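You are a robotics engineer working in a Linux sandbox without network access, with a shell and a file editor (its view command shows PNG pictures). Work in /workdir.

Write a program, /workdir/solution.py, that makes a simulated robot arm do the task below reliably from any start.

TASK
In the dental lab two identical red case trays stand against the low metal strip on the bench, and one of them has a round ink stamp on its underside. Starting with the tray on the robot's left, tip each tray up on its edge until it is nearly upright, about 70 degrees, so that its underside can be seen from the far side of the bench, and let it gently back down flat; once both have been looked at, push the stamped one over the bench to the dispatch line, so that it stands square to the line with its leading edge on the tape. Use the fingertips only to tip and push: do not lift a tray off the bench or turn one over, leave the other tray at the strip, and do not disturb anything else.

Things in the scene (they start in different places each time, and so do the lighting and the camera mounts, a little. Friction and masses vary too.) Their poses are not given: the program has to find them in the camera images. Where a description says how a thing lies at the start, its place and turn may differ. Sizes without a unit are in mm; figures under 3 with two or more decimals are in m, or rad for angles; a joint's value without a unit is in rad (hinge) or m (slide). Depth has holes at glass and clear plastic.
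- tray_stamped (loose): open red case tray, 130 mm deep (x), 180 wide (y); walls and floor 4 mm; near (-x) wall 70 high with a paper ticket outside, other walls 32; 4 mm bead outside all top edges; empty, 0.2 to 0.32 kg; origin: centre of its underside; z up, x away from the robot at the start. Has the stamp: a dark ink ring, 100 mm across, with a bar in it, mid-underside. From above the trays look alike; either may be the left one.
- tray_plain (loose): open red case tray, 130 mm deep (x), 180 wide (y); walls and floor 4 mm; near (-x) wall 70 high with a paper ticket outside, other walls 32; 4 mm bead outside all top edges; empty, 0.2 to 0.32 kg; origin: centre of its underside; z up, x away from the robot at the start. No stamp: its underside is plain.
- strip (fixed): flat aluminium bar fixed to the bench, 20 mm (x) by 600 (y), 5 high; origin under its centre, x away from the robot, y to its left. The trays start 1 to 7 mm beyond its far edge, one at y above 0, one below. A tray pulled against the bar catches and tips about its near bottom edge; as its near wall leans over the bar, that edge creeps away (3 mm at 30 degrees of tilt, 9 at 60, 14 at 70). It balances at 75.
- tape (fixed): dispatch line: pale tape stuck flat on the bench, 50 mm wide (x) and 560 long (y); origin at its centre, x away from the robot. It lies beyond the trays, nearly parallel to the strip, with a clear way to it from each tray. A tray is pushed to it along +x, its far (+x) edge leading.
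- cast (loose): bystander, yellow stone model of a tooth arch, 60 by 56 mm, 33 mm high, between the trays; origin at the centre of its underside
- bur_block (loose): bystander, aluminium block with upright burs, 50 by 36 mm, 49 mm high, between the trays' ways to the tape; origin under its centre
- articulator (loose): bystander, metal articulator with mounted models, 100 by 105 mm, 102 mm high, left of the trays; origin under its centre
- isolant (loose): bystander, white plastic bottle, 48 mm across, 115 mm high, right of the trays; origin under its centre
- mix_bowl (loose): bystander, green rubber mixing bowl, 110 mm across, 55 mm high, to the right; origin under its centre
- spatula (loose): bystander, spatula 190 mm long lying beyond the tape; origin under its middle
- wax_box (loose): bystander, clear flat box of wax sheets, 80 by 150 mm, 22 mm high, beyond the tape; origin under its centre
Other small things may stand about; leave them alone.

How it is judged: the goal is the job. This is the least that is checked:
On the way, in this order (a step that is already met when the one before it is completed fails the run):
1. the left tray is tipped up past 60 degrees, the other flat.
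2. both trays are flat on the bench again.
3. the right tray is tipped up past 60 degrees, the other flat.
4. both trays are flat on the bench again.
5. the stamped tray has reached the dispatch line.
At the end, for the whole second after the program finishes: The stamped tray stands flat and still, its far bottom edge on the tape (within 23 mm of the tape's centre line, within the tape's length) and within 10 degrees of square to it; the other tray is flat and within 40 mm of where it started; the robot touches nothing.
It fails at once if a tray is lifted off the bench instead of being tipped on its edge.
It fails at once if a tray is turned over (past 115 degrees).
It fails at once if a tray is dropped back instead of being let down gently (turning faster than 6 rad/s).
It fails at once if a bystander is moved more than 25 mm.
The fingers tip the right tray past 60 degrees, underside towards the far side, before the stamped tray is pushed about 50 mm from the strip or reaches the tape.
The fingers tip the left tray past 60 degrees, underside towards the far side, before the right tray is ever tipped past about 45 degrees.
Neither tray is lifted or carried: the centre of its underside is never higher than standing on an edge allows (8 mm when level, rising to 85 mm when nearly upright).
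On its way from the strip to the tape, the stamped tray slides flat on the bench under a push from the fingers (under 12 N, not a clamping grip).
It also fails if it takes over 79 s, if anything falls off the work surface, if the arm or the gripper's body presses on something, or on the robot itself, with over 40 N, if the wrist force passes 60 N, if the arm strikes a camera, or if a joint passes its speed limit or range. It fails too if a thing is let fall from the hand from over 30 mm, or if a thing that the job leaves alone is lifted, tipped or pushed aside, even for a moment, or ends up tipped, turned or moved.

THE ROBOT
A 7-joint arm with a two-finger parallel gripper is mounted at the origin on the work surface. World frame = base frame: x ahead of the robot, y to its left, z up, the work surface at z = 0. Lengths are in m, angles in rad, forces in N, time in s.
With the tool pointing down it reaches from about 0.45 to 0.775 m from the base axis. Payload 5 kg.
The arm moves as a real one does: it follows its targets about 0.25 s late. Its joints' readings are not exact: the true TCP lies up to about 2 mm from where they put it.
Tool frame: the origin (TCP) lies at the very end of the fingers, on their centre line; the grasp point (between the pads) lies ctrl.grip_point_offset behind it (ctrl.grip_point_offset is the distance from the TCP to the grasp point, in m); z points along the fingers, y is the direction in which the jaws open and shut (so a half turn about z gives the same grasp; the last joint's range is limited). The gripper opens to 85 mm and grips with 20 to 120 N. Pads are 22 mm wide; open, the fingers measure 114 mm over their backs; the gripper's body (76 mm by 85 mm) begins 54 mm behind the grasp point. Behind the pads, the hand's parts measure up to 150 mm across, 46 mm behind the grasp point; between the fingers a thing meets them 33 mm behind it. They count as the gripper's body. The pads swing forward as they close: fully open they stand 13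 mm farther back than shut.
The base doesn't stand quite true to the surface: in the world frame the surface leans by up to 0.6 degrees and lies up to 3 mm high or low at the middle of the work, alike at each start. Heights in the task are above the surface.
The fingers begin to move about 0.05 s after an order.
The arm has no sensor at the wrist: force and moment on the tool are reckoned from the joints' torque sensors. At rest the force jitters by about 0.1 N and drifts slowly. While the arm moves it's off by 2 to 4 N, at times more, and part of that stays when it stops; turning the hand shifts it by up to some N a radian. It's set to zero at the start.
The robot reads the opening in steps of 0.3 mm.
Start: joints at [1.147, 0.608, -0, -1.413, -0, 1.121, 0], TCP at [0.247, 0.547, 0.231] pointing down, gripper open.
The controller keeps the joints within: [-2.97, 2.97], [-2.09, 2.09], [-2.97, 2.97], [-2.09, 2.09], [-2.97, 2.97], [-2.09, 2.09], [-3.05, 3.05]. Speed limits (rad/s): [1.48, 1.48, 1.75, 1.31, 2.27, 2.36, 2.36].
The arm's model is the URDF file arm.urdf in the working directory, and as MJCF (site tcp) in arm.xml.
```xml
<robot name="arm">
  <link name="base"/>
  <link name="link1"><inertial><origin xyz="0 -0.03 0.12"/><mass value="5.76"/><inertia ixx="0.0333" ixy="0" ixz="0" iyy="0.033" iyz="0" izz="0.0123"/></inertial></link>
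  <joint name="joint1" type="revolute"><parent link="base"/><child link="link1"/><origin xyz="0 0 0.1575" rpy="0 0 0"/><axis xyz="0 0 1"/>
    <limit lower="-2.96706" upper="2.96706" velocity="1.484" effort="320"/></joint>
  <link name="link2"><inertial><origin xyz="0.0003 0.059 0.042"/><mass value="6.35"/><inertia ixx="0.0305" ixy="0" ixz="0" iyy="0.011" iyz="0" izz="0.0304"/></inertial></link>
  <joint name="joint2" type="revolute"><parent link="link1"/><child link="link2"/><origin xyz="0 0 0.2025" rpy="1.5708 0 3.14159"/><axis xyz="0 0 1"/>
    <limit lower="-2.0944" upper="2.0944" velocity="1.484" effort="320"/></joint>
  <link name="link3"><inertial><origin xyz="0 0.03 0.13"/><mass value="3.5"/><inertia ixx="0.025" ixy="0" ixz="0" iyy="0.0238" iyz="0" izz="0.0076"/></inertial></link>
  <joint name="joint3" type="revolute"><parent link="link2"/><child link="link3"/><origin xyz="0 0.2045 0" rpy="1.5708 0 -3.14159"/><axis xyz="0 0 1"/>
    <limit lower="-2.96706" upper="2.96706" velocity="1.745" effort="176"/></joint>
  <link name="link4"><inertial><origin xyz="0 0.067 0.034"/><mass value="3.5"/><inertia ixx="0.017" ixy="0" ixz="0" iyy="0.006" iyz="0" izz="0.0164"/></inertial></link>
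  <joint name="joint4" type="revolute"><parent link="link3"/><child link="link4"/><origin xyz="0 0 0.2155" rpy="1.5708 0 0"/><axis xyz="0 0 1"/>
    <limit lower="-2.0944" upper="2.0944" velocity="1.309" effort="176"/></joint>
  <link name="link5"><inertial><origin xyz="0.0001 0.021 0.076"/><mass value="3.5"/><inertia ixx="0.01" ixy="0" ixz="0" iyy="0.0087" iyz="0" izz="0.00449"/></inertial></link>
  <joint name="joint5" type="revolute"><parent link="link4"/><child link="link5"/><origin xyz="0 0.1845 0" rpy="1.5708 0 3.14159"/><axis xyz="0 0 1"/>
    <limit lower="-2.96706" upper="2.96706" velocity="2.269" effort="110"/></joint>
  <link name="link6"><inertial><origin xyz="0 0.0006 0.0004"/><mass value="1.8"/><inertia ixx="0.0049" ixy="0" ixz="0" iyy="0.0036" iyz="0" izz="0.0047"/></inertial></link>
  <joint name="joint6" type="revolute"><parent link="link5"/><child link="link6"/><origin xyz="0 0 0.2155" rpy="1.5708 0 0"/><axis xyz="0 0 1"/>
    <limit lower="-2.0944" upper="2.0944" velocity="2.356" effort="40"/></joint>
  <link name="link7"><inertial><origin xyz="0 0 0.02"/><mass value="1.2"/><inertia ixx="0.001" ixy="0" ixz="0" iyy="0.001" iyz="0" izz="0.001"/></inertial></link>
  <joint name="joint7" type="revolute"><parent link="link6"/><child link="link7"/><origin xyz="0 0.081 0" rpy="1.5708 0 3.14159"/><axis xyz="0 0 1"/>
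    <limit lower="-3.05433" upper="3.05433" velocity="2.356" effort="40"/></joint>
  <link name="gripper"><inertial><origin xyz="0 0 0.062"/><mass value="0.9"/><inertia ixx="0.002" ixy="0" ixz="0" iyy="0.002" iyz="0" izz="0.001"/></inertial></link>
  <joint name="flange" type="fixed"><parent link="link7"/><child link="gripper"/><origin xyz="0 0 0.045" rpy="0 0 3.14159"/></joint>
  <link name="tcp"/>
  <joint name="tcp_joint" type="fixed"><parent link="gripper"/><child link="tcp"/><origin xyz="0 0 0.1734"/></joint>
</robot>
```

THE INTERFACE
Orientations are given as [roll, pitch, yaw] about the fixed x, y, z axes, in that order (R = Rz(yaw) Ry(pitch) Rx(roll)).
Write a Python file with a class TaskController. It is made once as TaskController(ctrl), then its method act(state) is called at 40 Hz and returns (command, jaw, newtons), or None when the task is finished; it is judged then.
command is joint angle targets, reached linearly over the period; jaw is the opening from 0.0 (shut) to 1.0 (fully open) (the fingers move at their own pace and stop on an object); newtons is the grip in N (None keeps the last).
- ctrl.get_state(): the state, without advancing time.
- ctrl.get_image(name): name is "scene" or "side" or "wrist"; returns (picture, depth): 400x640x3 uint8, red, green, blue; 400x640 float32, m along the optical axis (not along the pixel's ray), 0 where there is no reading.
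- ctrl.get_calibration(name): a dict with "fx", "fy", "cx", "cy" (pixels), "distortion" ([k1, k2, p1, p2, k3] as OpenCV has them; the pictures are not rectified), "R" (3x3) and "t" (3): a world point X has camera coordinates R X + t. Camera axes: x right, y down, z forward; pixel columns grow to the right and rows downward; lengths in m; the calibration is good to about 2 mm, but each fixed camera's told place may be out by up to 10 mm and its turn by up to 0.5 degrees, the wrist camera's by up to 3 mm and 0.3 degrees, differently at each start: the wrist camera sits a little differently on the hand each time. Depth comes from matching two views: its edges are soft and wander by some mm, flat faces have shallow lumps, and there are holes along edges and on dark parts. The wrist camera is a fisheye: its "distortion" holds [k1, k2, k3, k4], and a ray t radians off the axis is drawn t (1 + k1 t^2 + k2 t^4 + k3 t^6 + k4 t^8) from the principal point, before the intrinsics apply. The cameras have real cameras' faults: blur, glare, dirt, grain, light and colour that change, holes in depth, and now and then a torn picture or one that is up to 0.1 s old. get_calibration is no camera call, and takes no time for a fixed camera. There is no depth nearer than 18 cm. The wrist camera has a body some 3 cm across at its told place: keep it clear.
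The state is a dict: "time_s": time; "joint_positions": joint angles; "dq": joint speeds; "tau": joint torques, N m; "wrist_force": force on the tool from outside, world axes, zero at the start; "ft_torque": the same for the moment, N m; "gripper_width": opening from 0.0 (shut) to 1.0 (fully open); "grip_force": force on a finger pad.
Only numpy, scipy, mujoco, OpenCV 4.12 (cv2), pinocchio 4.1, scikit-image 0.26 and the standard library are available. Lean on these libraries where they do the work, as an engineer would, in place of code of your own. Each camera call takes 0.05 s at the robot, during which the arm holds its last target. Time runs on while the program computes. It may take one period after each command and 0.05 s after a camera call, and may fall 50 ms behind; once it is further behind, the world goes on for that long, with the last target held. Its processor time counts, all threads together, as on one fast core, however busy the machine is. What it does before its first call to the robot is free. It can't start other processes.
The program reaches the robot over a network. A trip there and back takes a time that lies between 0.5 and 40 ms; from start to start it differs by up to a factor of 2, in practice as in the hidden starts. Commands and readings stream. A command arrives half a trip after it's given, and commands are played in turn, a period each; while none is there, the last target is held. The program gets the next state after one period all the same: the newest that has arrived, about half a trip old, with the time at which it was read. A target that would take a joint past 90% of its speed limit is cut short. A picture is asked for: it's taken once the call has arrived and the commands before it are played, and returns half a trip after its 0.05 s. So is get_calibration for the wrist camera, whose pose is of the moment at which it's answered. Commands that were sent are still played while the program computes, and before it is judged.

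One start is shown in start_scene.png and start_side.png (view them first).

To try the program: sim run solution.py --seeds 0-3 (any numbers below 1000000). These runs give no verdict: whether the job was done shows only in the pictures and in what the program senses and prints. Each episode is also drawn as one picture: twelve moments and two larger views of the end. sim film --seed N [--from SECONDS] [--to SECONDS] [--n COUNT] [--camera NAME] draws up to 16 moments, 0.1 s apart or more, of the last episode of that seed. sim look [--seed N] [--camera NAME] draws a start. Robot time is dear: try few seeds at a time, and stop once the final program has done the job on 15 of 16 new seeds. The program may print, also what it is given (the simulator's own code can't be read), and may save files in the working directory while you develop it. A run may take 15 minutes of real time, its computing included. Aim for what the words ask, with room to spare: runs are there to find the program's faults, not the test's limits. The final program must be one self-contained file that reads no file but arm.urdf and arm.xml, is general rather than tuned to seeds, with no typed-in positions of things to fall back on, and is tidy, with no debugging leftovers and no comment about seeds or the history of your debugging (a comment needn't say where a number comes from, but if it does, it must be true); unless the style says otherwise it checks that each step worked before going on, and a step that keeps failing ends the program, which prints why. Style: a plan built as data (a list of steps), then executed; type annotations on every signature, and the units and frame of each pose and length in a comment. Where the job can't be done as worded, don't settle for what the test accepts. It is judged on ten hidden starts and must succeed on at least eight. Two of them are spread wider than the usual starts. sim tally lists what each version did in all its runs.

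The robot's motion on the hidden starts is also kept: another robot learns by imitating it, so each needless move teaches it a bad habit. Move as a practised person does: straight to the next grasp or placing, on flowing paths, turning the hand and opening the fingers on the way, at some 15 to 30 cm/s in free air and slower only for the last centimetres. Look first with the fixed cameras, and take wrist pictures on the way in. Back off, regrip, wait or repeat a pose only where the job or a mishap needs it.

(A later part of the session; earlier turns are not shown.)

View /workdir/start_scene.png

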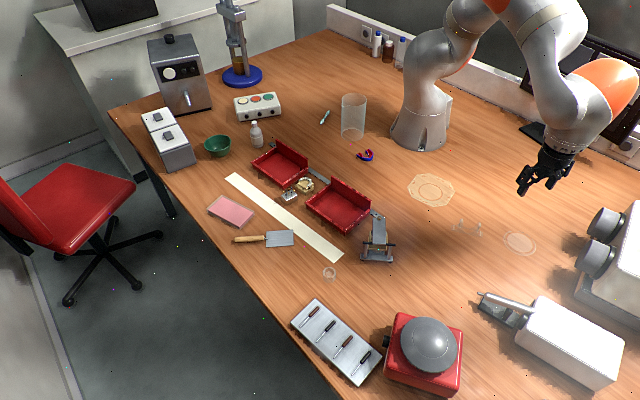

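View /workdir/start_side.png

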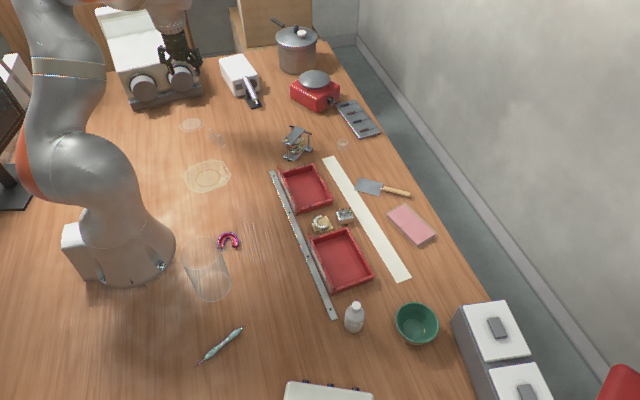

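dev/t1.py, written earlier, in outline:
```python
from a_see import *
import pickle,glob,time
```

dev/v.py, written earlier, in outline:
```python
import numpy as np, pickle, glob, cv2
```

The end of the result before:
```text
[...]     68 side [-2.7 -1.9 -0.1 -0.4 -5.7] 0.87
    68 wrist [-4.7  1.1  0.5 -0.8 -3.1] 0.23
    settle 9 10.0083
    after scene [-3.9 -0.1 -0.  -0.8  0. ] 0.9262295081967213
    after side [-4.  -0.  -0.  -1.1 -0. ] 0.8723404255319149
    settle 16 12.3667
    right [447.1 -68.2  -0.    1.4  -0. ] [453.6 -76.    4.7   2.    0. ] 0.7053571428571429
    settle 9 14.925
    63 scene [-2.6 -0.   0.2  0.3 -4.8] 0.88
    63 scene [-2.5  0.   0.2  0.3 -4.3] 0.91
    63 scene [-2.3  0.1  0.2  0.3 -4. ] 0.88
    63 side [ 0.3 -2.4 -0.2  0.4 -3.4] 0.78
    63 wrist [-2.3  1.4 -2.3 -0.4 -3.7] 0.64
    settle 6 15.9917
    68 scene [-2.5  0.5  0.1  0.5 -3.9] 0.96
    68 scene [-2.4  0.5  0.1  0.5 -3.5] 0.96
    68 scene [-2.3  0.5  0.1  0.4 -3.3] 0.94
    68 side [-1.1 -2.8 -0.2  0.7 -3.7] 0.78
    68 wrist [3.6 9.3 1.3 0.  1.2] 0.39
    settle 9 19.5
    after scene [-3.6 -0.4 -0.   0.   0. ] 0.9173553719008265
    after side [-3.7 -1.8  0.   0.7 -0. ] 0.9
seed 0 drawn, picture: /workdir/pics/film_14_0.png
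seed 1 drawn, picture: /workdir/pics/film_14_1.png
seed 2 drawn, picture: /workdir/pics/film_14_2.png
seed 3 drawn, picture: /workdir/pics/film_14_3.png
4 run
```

```bash
cd /workdir; cat > dev/t3.py <<'E'
from t1 import *
O=[];Wr=[]
def mk(d):
    c=Camera.__new__(Camera);c.__dict__=d;return c
import v
for f in sorted(glob.glob('data/t_*')):
    log,tr=pickle.load(open(f,'rb'));r=[]
    for side in SIDES:
        L=[l for l in log if l[0]=='scene' and l[1]==side and l[3]==68];im=np.mean([l[2] for l in L],0).astype(np.uint8);cam=mk(L[0][4]);p=Pose(*L[1][5])
        e=p.inward(cam.centre);print('graze %.2f'%(-e[2]/np.linalg.norm(e)),end=' ')
        r.append(overlay(im,cam,[p],5,(440,380)))
        r.append(np.clip(1.6*sample(im,cam.project(p.outward(plane_grid(np.linspace(.16,-.03,380),np.linspace(-.11,.11,440))))),0,255).astype(np.uint8))
        l=[l for l in log if l[0]=='wrist' and l[1]==side][0];P=v.cloud(l[3],l[4]);t=Pose(*l[5]);Q=t.inward(P);k=(l[3]>0)&(abs(P[...,2])<.012)&(np.hypot(Q[...,0],Q[...,1])<.25)&(redness(l[2])<.1)
        A=np.c_[Q[k][:,:2],np.ones(k.sum())];z=P[k][:,2];kk=abs(z)<1
        for _ in range(4):pl=np.linalg.lstsq(A[kk],z[kk],rcond=None)[0];kk=abs(A@pl-z)<.002
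        kf=(l[3]>0)&(abs(Q[...,0]-.065)<.045)&(abs(Q[...,1])<.07)&(abs(P[...,2])<.02)
        print(t.vector()*S,k.sum(),pl*1e3,'floor',kf.sum(),np.median(P[kf][:,2])*1e3-4)
        Wr.append(overlay(l[2],Camera(l[4]),[t],1.3,(440,380)))
    O.append(np.hstack(r))
cv2.imwrite('pics/o.png',np.vstack(O)[...,::-1]);cv2.imwrite('pics/w.png',np.vstack([np.hstack(Wr[:4]),np.hstack(Wr[4:8])])[...,::-1])
E
python3 dev/t3.py
```

View /workdir/pics/o.png

View /workdir/pics/w.png

View /workdir/pics/film_14_0.png

```text
graze 0.15 [445.9 211.4   2.8   2.8  -0. ] 27087 [ 6.6 -0.8  0.8] floor 16914 1.1387949349153432
graze 0.17 [453.6 -76.    4.7   2.    0. ] 24411 [ 6.8 -1.7  1.9] floor 17044 2.3047089943217065
graze 0.13 [448.3 228.1   1.9  -6.9   0. ] 32283 [ 8.9 -3.8 -1.1] floor 16521 -0.559741289212015
graze 0.11 [409.3 -72.5   2.6  -8.1   0. ] 32857 [ 9.1 -4.5 -0.3] floor 16626 0.24205096825559647
graze 0.05 [460.1  66.8   4.2  -9.3   0. ] 29502 [8.  2.6 1.5] floor 17211 1.9720862433615967
graze 0.04 [ 409.1 -265.8    5.2   -9.6    0. ] 26588 [8.  1.2 2.7] floor 17434 3.091495117193645
graze 0.19 [477.9 112.    3.1   8.5   0. ] 28380 [ 6.5 -3.2  0.8] floor 16852 1.1236538464345394
graze 0.21 [ 517.9 -163.1    4.8    8.4    0. ] 25043 [ 6.3 -4.1  2.4] floor 17100 2.7264048183802725
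```

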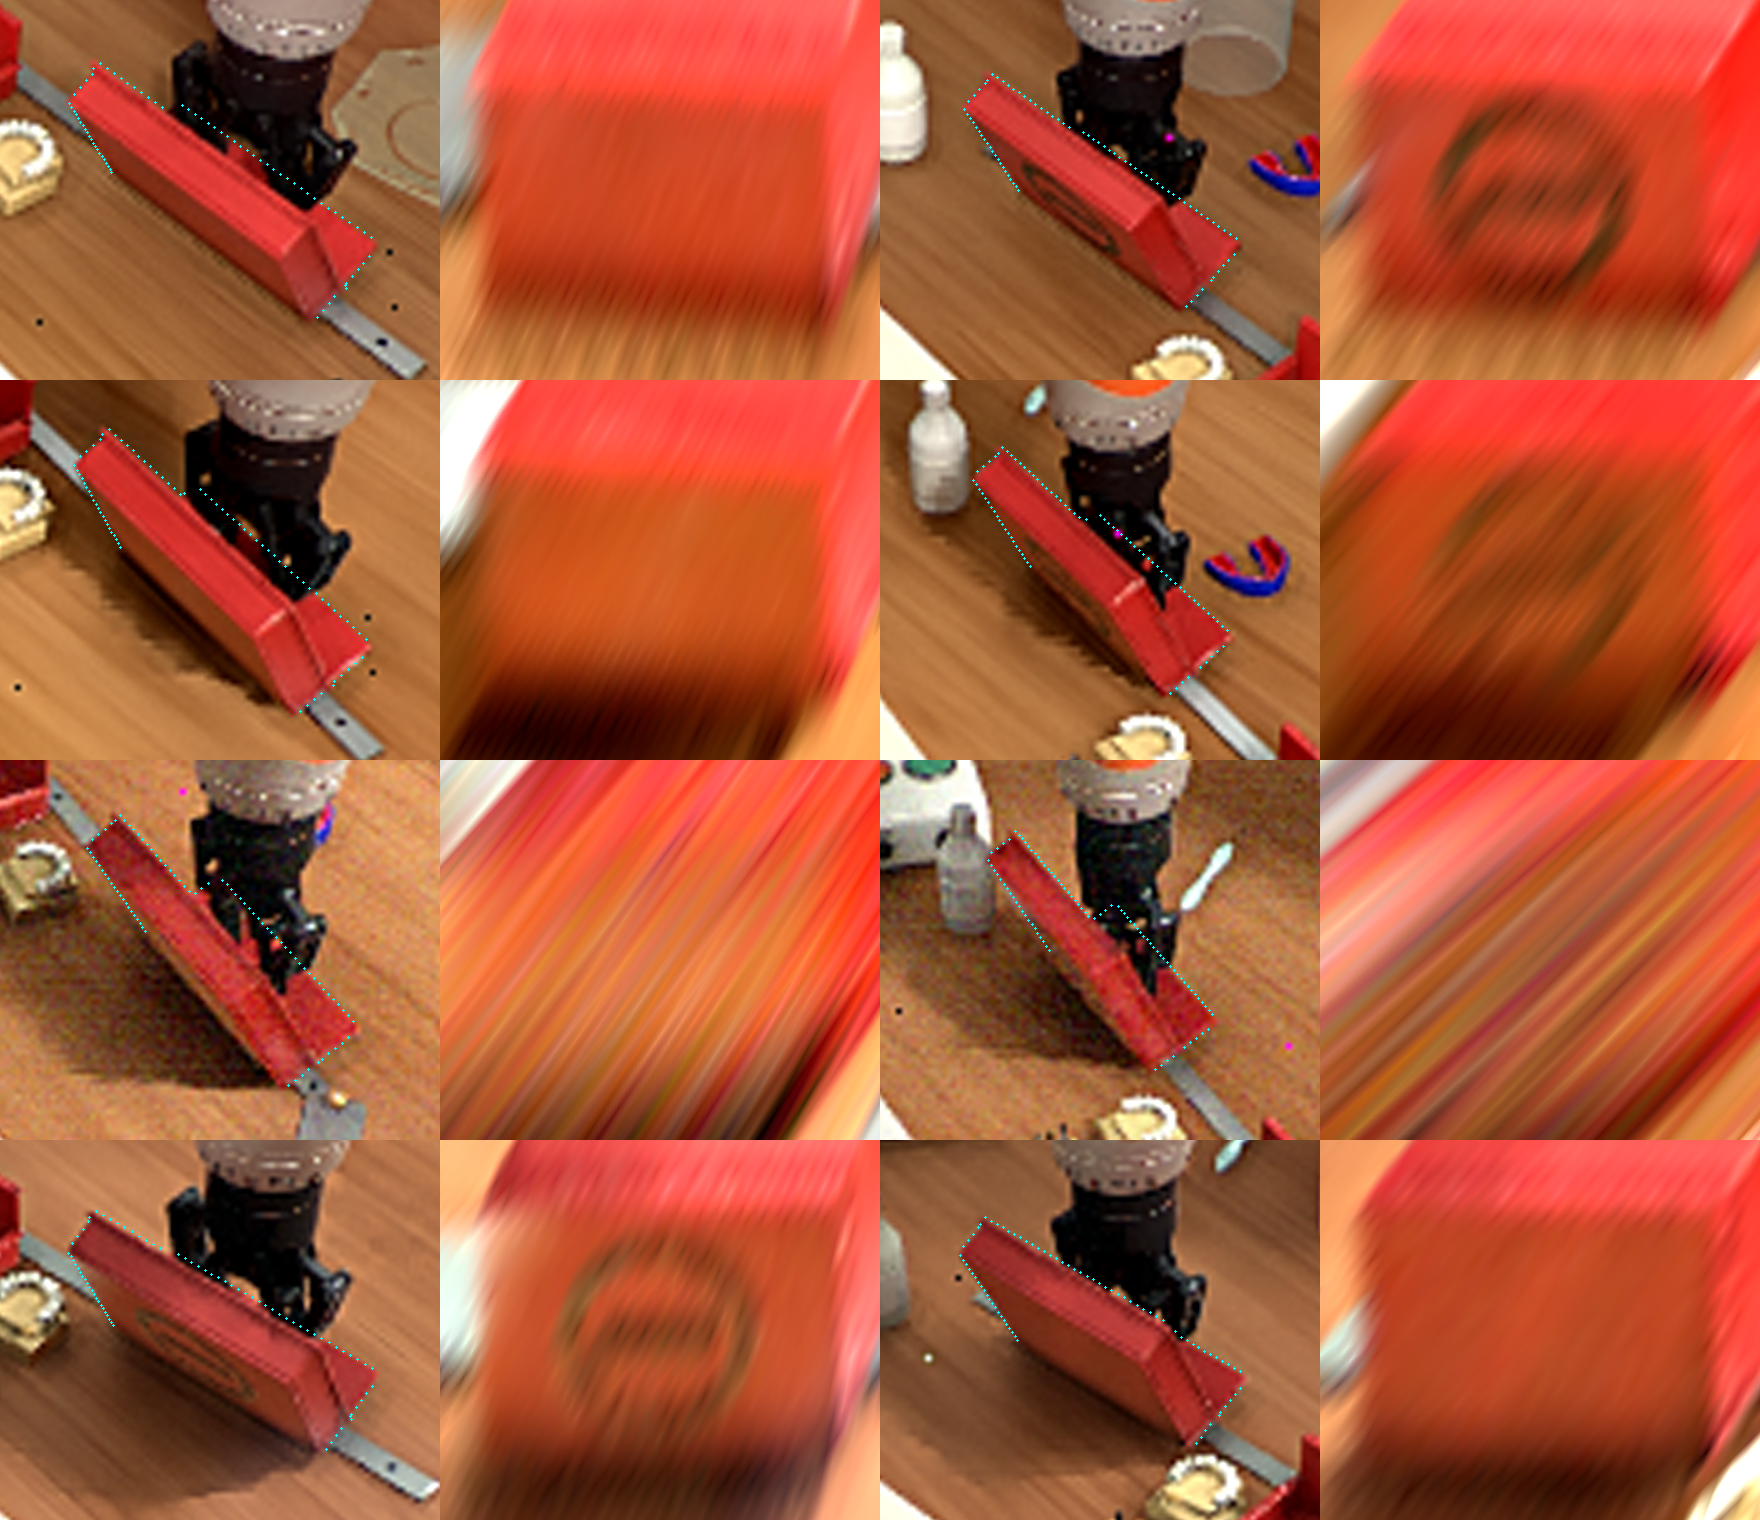

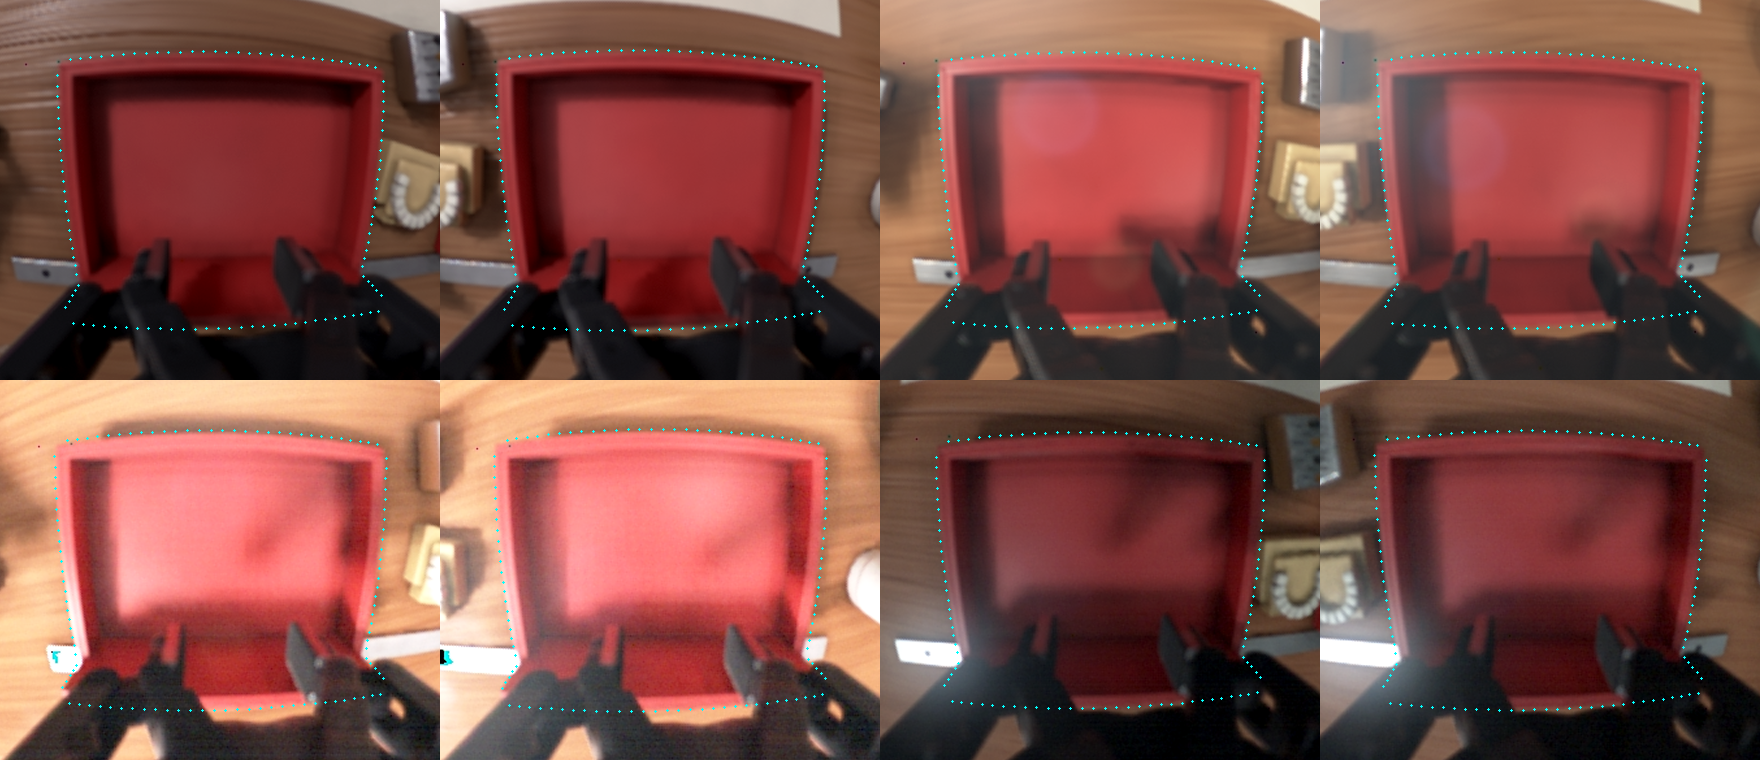

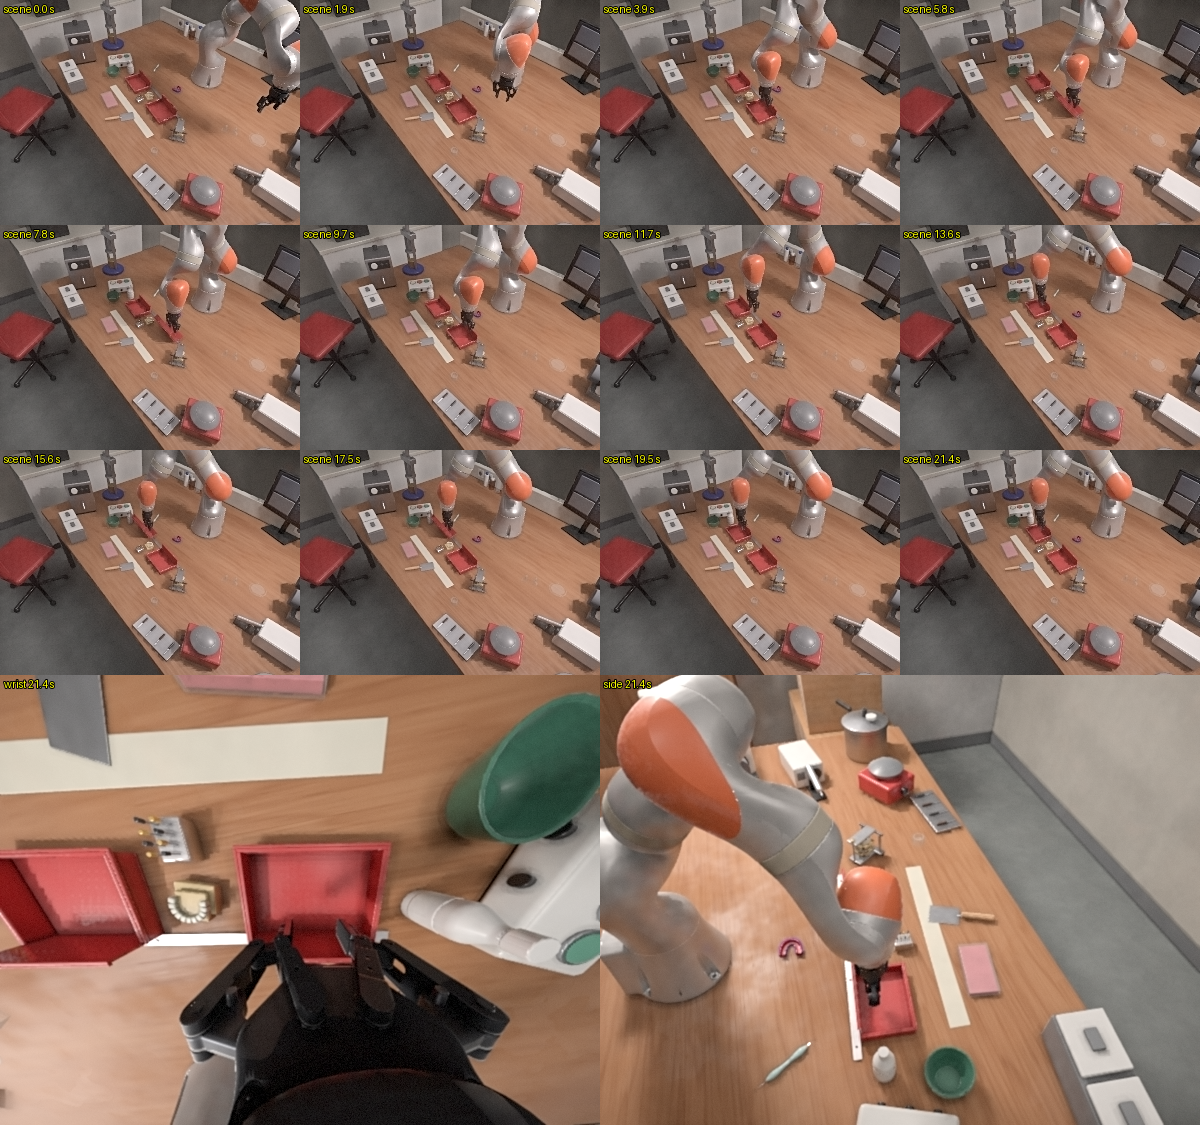

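```bash
cd /workdir; cat > dev/b_more.py <<'E'


# ---------------------------------------------------------------- reading the stamp

def facing(camera: Camera, tray: Pose) -> float:
    """Sine of the angle at which a camera looks onto the underside of a tray (bench frame)."""
    sight = tray.inward(camera.centre)
    return float(-sight[2] / np.linalg.norm(sight))


def ink_contrast(picture: Array, camera: Camera, tray: Pose) -> tuple[float, float]:
    """How much darker the stamp's shape is than the rest of a tipped tray's underside (0..1).

    The underside shows as a sliver a few pixels thick, so the stamp, the shading and what bleeds
    in over the four edges are drawn as the camera would blur them and fitted to the red channel.
    The tray's pose is in the bench frame. Returns the contrast and its standard error.
    """
    if facing(camera, tray) < 0.03:
        return 0.0, 1.0
    fine = 4  # samples to a pixel
    half_x, half_y = TRAY_DEPTH / 2, TRAY_WIDTH / 2
    corners = camera.project(tray.outward(plane_grid(*TRAY_BOXES[0].T[:2]))).reshape(-1, 2)
    low, high = corners.min(axis=0).astype(int) - 4, corners.max(axis=0).astype(int) + 5
    flat = plane_grid(np.array([-half_x, half_x]), np.array([-half_y, half_y]))[..., :2].reshape(-1, 2)
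    pixels = plane_grid(*(np.arange(a, b) for a, b in zip(low, high)))[..., :2]
    samples = plane_grid(*(np.arange(a, b, 1 / fine) for a, b in zip(low, high)))[..., :2]
    to_underside = cv2.getPerspectiveTransform(corners.astype(np.float32), flat.astype(np.float32))
    x, y = cv2.split(cv2.perspectiveTransform(samples, to_underside))  # m from the underside's centre
    ring = np.abs(np.hypot(x, y) - (STAMP_RADIUS - 0.005)) < 0.005
    bar = (np.abs(x) < 0.007) & (np.abs(y) < 0.030)
    u, v = x / half_x, y / half_y
    face = np.maximum(np.abs(u), np.abs(v)) < 1
    shading = [face * term for term in (u, v, u * v, u ** 2, u ** 3)]
    beyond = [~face & (a >= np.abs(b)) for a, b in ((u, v), (-u, v), (v, u), (-v, u))]
    layers = np.stack([cv2.GaussianBlur(layer.astype(np.float32), (0, 0), 0.65 * fine)[::fine, ::fine]
                       for layer in [ring | bar, face, *shading, *beyond]], axis=-1)
    inside = layers[..., 1] > 0.8 * layers[..., 1].max()
    design = layers[inside].astype(float)
    inverse = np.linalg.inv(design.T @ design + 1e-4 * np.eye(design.shape[1]))
    along = (corners[1] - corners[0]) / np.linalg.norm(corners[1] - corners[0])
    fits = []
    for shift in np.linspace(-0.75, 0.75, 7):  # pixels across the sliver, for the pose's error
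        values = sample(picture[..., 0], pixels + shift * along[::-1] * [1, -1])[inside]
        weights = inverse @ design.T @ values
        variance = np.sum((values - design @ weights) ** 2) / max(len(values) - len(weights), 1)
        fits.append(np.array([-weights[0], np.sqrt(variance * inverse[0, 0])]) / values.mean())
    contrast, error = max(fits, key=lambda fit: fit[0] / fit[1])
    return float(contrast), float(error)


# ---------------------------------------------------------------- a fixed camera's view

def row_pose(trays: dict[str, Pose]) -> Pose:
    """The frame midway between the two heels, y through both, in the trays' parent frame."""
    left, right = trays["left"], trays["right"]
    return replace(mean_pose([left, right]), yaw=np.arctan2(right.x - left.x, left.y - right.y))


def tipped(tray: Pose, tilt: float) -> Pose:
    """Where a tray that started at a pose is when it leans on the strip at a tilt (rad)."""
    return tray.compose(Pose(STRIP_HEIGHT * np.tan(tilt) - STRIP_GAP, 0.0, 0.0, 0.0, tilt))


@dataclass
class View:
    """What one fixed camera knows; poses and points (m) are in its bench frame."""
    camera: Camera
    trays: dict[str, Pose]  # at the start
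    raised: Array           # points on the other things that stand on the bench
    pictures: list[Array]   # taken while both trays were flat

    @classmethod
    def of(cls, picture: Array, depth: Array, camera: Camera) -> View:
        camera.level(depth)
        trays = find_trays(picture, depth, camera)
        covered = np.zeros(depth.shape, np.uint8)
        for tray in trays.values():
            hull = cv2.convexHull(camera.project(tray.outward(EDGE_POINTS)).round().astype(np.int32))
            cv2.fillConvexPoly(covered, hull, 1)
        around = cv2.dilate(covered, np.ones((101, 101), np.uint8))
        around -= cv2.dilate(covered, np.ones((7, 7), np.uint8))
        points = camera.unproject(cv2.medianBlur(depth, 3), *np.nonzero(around))
        return cls(camera, trays, points[(points[:, 2] > 0.018) & (points[:, 2] < 0.15)], [picture])

    @property
    def row(self) -> Pose:
        return row_pose(self.trays)

    def fit_tipped(self, picture: Array, side: str, tilt: float) -> tuple[Pose, float]:
        """As fit_tray, for a tray that leans on the strip at about this tilt (rad)."""
        red, slack = redness(picture), (0.0003, 0.001, 0.0, 0.01, 0.1)
        for reaches in ((8, 5), (3, 3)):
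            pose, support = fit_tray(red, self.camera, tipped(self.trays[side], tilt), slack, reaches)
            tilt = min(pose.tilt, np.radians(78))
        return pose, support


# ---------------------------------------------------------------- where to park the tray

CELL = 0.002  # m
MAP_XS, MAP_YS = np.arange(-0.320, 0.080, CELL), np.arange(-0.400, 0.400, CELL)  # m, tape frame


def things_on_tape(views: Sequence[View], tape: Pose) -> Array:
    """Map of what lies over the tape (row frame) from beyond, too flat to show in depth."""
    window = np.ix_(np.abs(MAP_XS) < TAPE_WIDTH / 2 - 0.004, np.abs(MAP_YS) < TAPE_LENGTH / 2 - 0.012)
    points = plane_grid(MAP_XS, MAP_YS)[window]
    oddness = np.zeros(points.shape[:2])
    for view in views:
        pixels = view.camera.project(view.row.compose(tape).outward(points))
        differences = []
        for picture in view.pictures:
            patch = cv2.GaussianBlur(sample(picture, pixels), (0, 0), 1.0)
            usual = [cv2.medianBlur(line[None].round().astype(np.uint8), 101)[0] for line in patch]
            differences.append(patch - usual)
        difference = np.linalg.norm(np.median(differences, axis=0), axis=-1)
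        oddness = np.maximum(oddness, difference / (6 + 3 * np.median(difference)))
    labels, _ = ndimage.label(ndimage.binary_opening(oddness > 1, np.ones((2, 3))))
    covered = np.zeros(oddness.shape, bool)
    for label in set(labels[-1]) - {0}:
        thing = labels == label
        covered |= thing & (oddness > 0.4 * np.median(oddness[thing]))  # without its blurred fringe
    occupied = np.zeros((len(MAP_XS), len(MAP_YS)), bool)
    occupied[window] = covered
    return occupied


def clearance_map(views: Sequence[View], tape: Pose) -> Array:
    """Signed distance (m) to the nearest bystander, mapped around the tape (row frame)."""
    points = np.vstack([view.row.compose(tape).inward(view.raised) for view in views])
    edges = [np.append(axis, axis[-1] + CELL) - CELL / 2 for axis in (MAP_XS, MAP_YS)]
    counts = np.histogram2d(points[:, 0], points[:, 1], edges)[0]
    occupied = (counts > 0) & (ndimage.uniform_filter(counts, 5) > 0.2) | things_on_tape(views, tape)
    outside, inside = (cv2.distanceTransform(mask.astype(np.uint8), cv2.DIST_L2, 5)
                       for mask in (~occupied, occupied))
    return CELL * (np.minimum(outside, 50) - inside - 0.5)


def plan_parking(start: Pose, clearance: Array) -> tuple[Pose, float]:
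    """Where to push a tray (both tape frame), and the room (m) ahead of its leading edge there.

    Straight on, square and mid-tape is preferred; it gives way to bystanders and the tape's ends.
    """
    lead = start.outward([TRAY_DEPTH, 0.0, 0.0])  # the middle of the leading edge
    x, aside, yaw = (axis.reshape(-1, 1) for axis in np.meshgrid(
        np.arange(-0.018, 0.001, 0.003), np.arange(-0.060, 0.061, 0.004), np.radians([-4, -2, 0, 2, 4])))
    across, back = np.linspace(-1, 1, 31) * TRAY_WIDTH / 2, np.linspace(-TRAY_DEPTH, -WALL, 14)
    beside = np.full_like(back, TRAY_WIDTH / 2 + WALL)
    rim_x, rim_y = np.r_[np.zeros_like(across), back, back], np.r_[across, beside, -beside]
    crowding = []
    for share in np.linspace(0.2, 1.0, 6):
        turn = start.yaw + share * (yaw - start.yaw)
        xs = lead[0] + share * (x - lead[0]) + rim_x * np.cos(turn) - rim_y * np.sin(turn)
        ys = lead[1] + share * aside + rim_x * np.sin(turn) + rim_y * np.cos(turn)
        room = sample(clearance, np.dstack([ys - MAP_YS[0], xs - MAP_XS[0]]) / CELL)
        least = room.min(axis=1, keepdims=True)
        crowding.append(0.2 * (0.018 - least).clip(0) ** 2 + 5 * (0.007 - least).clip(0) ** 2)
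    off_side = (np.abs(x) + np.abs(yaw) * TRAY_WIDTH / 2 - 0.014).clip(0)
    off_end = (np.abs(lead[1] + aside) + (TRAY_WIDTH - TAPE_LENGTH) / 2 + 0.006).clip(0)
    too_slanted = np.abs(aside) > MAX_SLANT * (x - lead[0]) + 0.001
    cost = (np.max(crowding[:-1], axis=0) + crowding[-1] + off_side ** 2 + 0.5 * off_end ** 2
            + 0.02 * x ** 2 + 0.01 * aside ** 2 + (0.07 * yaw) ** 2 + too_slanted)
    best = cost.argmin()
    edge = Pose(x[best, 0], lead[1] + aside[best, 0], 0.0, yaw[best, 0])
    return edge.compose(Pose(-TRAY_DEPTH, 0.0, 0.0, 0.0)), float(room[best, :len(across)].min())
E
sed -i 's/^CELL = 0.002  # m/MAX_SLANT = 0.55  # sideways over forward travel that the fingertips can give a tray\nCELL = 0.002  # m/' dev/b_more.py
cat dev/a_see.py dev/b_more.py > dev/ab.py
cat > dev/t4.py <<'E'
from ab import *
import pickle,glob,time
np.set_printoptions(precision=1,suppress=True,linewidth=200);S=np.array([1e3,1e3,1e3,57.3,57.3])
def mk(d):
    c=Camera.__new__(Camera);c.__dict__=d;return c
G=np.full((900,1700,3),255,np.uint8)
for j,f in enumerate(sorted(glob.glob('data/t_*'))):
    log,tr=pickle.load(open(f,'rb'));tr=np.array(tr)
    for deg in(63,68):
      for side in SIDES:
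        L=[l for l in log if l[0]=='scene' and l[1]==side and l[3]==deg];im=np.mean([l[2] for l in L],0);cam=mk(L[0][4]);p=Pose(*L[1][5]);t=time.process_time()
        print(j,deg,side,'%.2f'%facing(cam,p),'%.3f %.3f'%ink_contrast(im,cam,p),'%.3f'%(time.process_time()-t),end=' | ')
      print()
    for y,c in((tr[:,9]*15,(0,0,255)),(tr[:,11]*15,(255,0,0)),(tr[:,7]*1000-100,(0,120,0))):
        cv2.polylines(G,[np.c_[tr[:,0]*80,j*220+110-y].astype(np.int32)],False,c)
cv2.imwrite('pics/w.png',G);O=[]
for f in sorted(glob.glob('data/p_*')):
    d=pickle.load(open(f,'rb'));t=time.process_time();V=[View.of(*d[n][0],Camera(d[n][1])) for n in FIXED_CAMERAS];tp=[v.row.relative(find_tape(v.pictures[0],v.camera,v.row)) for v in V];tape=mean_pose(tp)
    t1=time.process_time();C=clearance_map(V,tape);t2=time.process_time();im=cv2.resize(cv2.applyColorMap(np.clip(C*5000+30*(C>0),0,255).astype(np.uint8),cv2.COLORMAP_BONE),None,fx=2,fy=2)
    print((tp[0].vector()-tp[1].vector())*S,end='')
    for s in SIDES:
        st=tape.relative(mean_pose([v.row.relative(v.trays[s]) for v in V]));t3=time.process_time();g,r=plan_parking(st,C);print(s,(g.outward([.13,0,0])-[0,st.outward([.13,0,0])[1],0])[:2]*1e3,'%.0f room %.0f'%(g.yaw*57.3,r*1e3),end=' ')
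        for p in(st,g):
            P=p.outward([[0,-.094,0],[.13,-.094,0],[.13,.094,0],[0,.094,0]]);cv2.polylines(im,[np.c_[(P[:,1]+.4)*1e3,(P[:,0]+.32)*1e3].astype(np.int32)],True,(0,0,255))
    print('t %.2f %.2f %.2f'%(t1-t,t2-t1,time.process_time()-t3));O.append(im[::-1,::-1])
cv2.imwrite('pics/o.png',np.vstack([np.hstack(O[i:i+2]) for i in range(0,8,2)]))
E
python3 dev/t4.py
```

View /workdir/pics/o.png

View /workdir/pics/w.png

```text
0 63 left 0.06 -0.001 0.032 0.012 | 0 63 right 0.09 0.914 0.066 0.010 | 
0 68 left 0.15 0.038 0.009 0.011 | 0 68 right 0.17 0.717 0.021 0.009 | 
1 63 left 0.06 0.035 0.026 0.010 | 1 63 right 0.03 0.000 1.000 0.000 | 
1 68 left 0.13 0.031 0.015 0.010 | 1 68 right 0.11 0.678 0.038 0.008 | 
2 63 left 0.02 0.000 1.000 0.000 | 2 63 right 0.01 0.000 1.000 0.000 | 
2 68 left 0.05 0.220 0.045 0.009 | 2 68 right 0.04 1.275 0.318 0.006 | 
3 63 left 0.10 0.521 0.027 0.010 | 3 63 right 0.13 -0.038 0.019 0.008 | 
3 68 left 0.19 0.546 0.016 0.009 | 3 68 right 0.21 -0.014 0.010 0.009 | 
[ 0.8 -2.  -0.  -0.2  0. ]left [-15.   0.] 0 room 10 right [0. 0.] 0 room 31 t 0.08 0.01 0.01
[ 1.8 -0.  -0.   0.2  0. ]left [-15.  16.] 0 room 16 right [ 0. 12.] 0 room 73 t 0.08 0.01 0.01
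[-1.2 -2.  -0.  -0.1  0. ]left [-3.  0.] 0 room 18 right [0. 0.] 0 room 54 t 0.07 0.01 0.01
[0.1 2.  0.  0.  0. ]left [-12.   0.] 0 room 17 right [0. 0.] 0 room 65 t 0.07 0.01 0.00
[ 0.7  0.  -0.  -0.   0. ]left [-15.   8.] 0 room 16 right [0. 0.] 0 room 67 t 0.07 0.01 0.01
[-1.4 -0.   0.  -0.1  0. ]left [-18.  36.] -4 room 3 right [0. 0.] 0 room 79 t 0.07 0.01 0.00
[ 1.4 -0.  -0.   0.4  0. ]left [0. 0.] 0 room 22 right [0. 0.] 0 room 56 t 0.07 0.02 0.01
[-1.   0.  -0.  -0.1  0. ]left [-12.   0.] 0 room 15 right [0. 0.] 0 room 72 t 0.08 0.01 0.01
```

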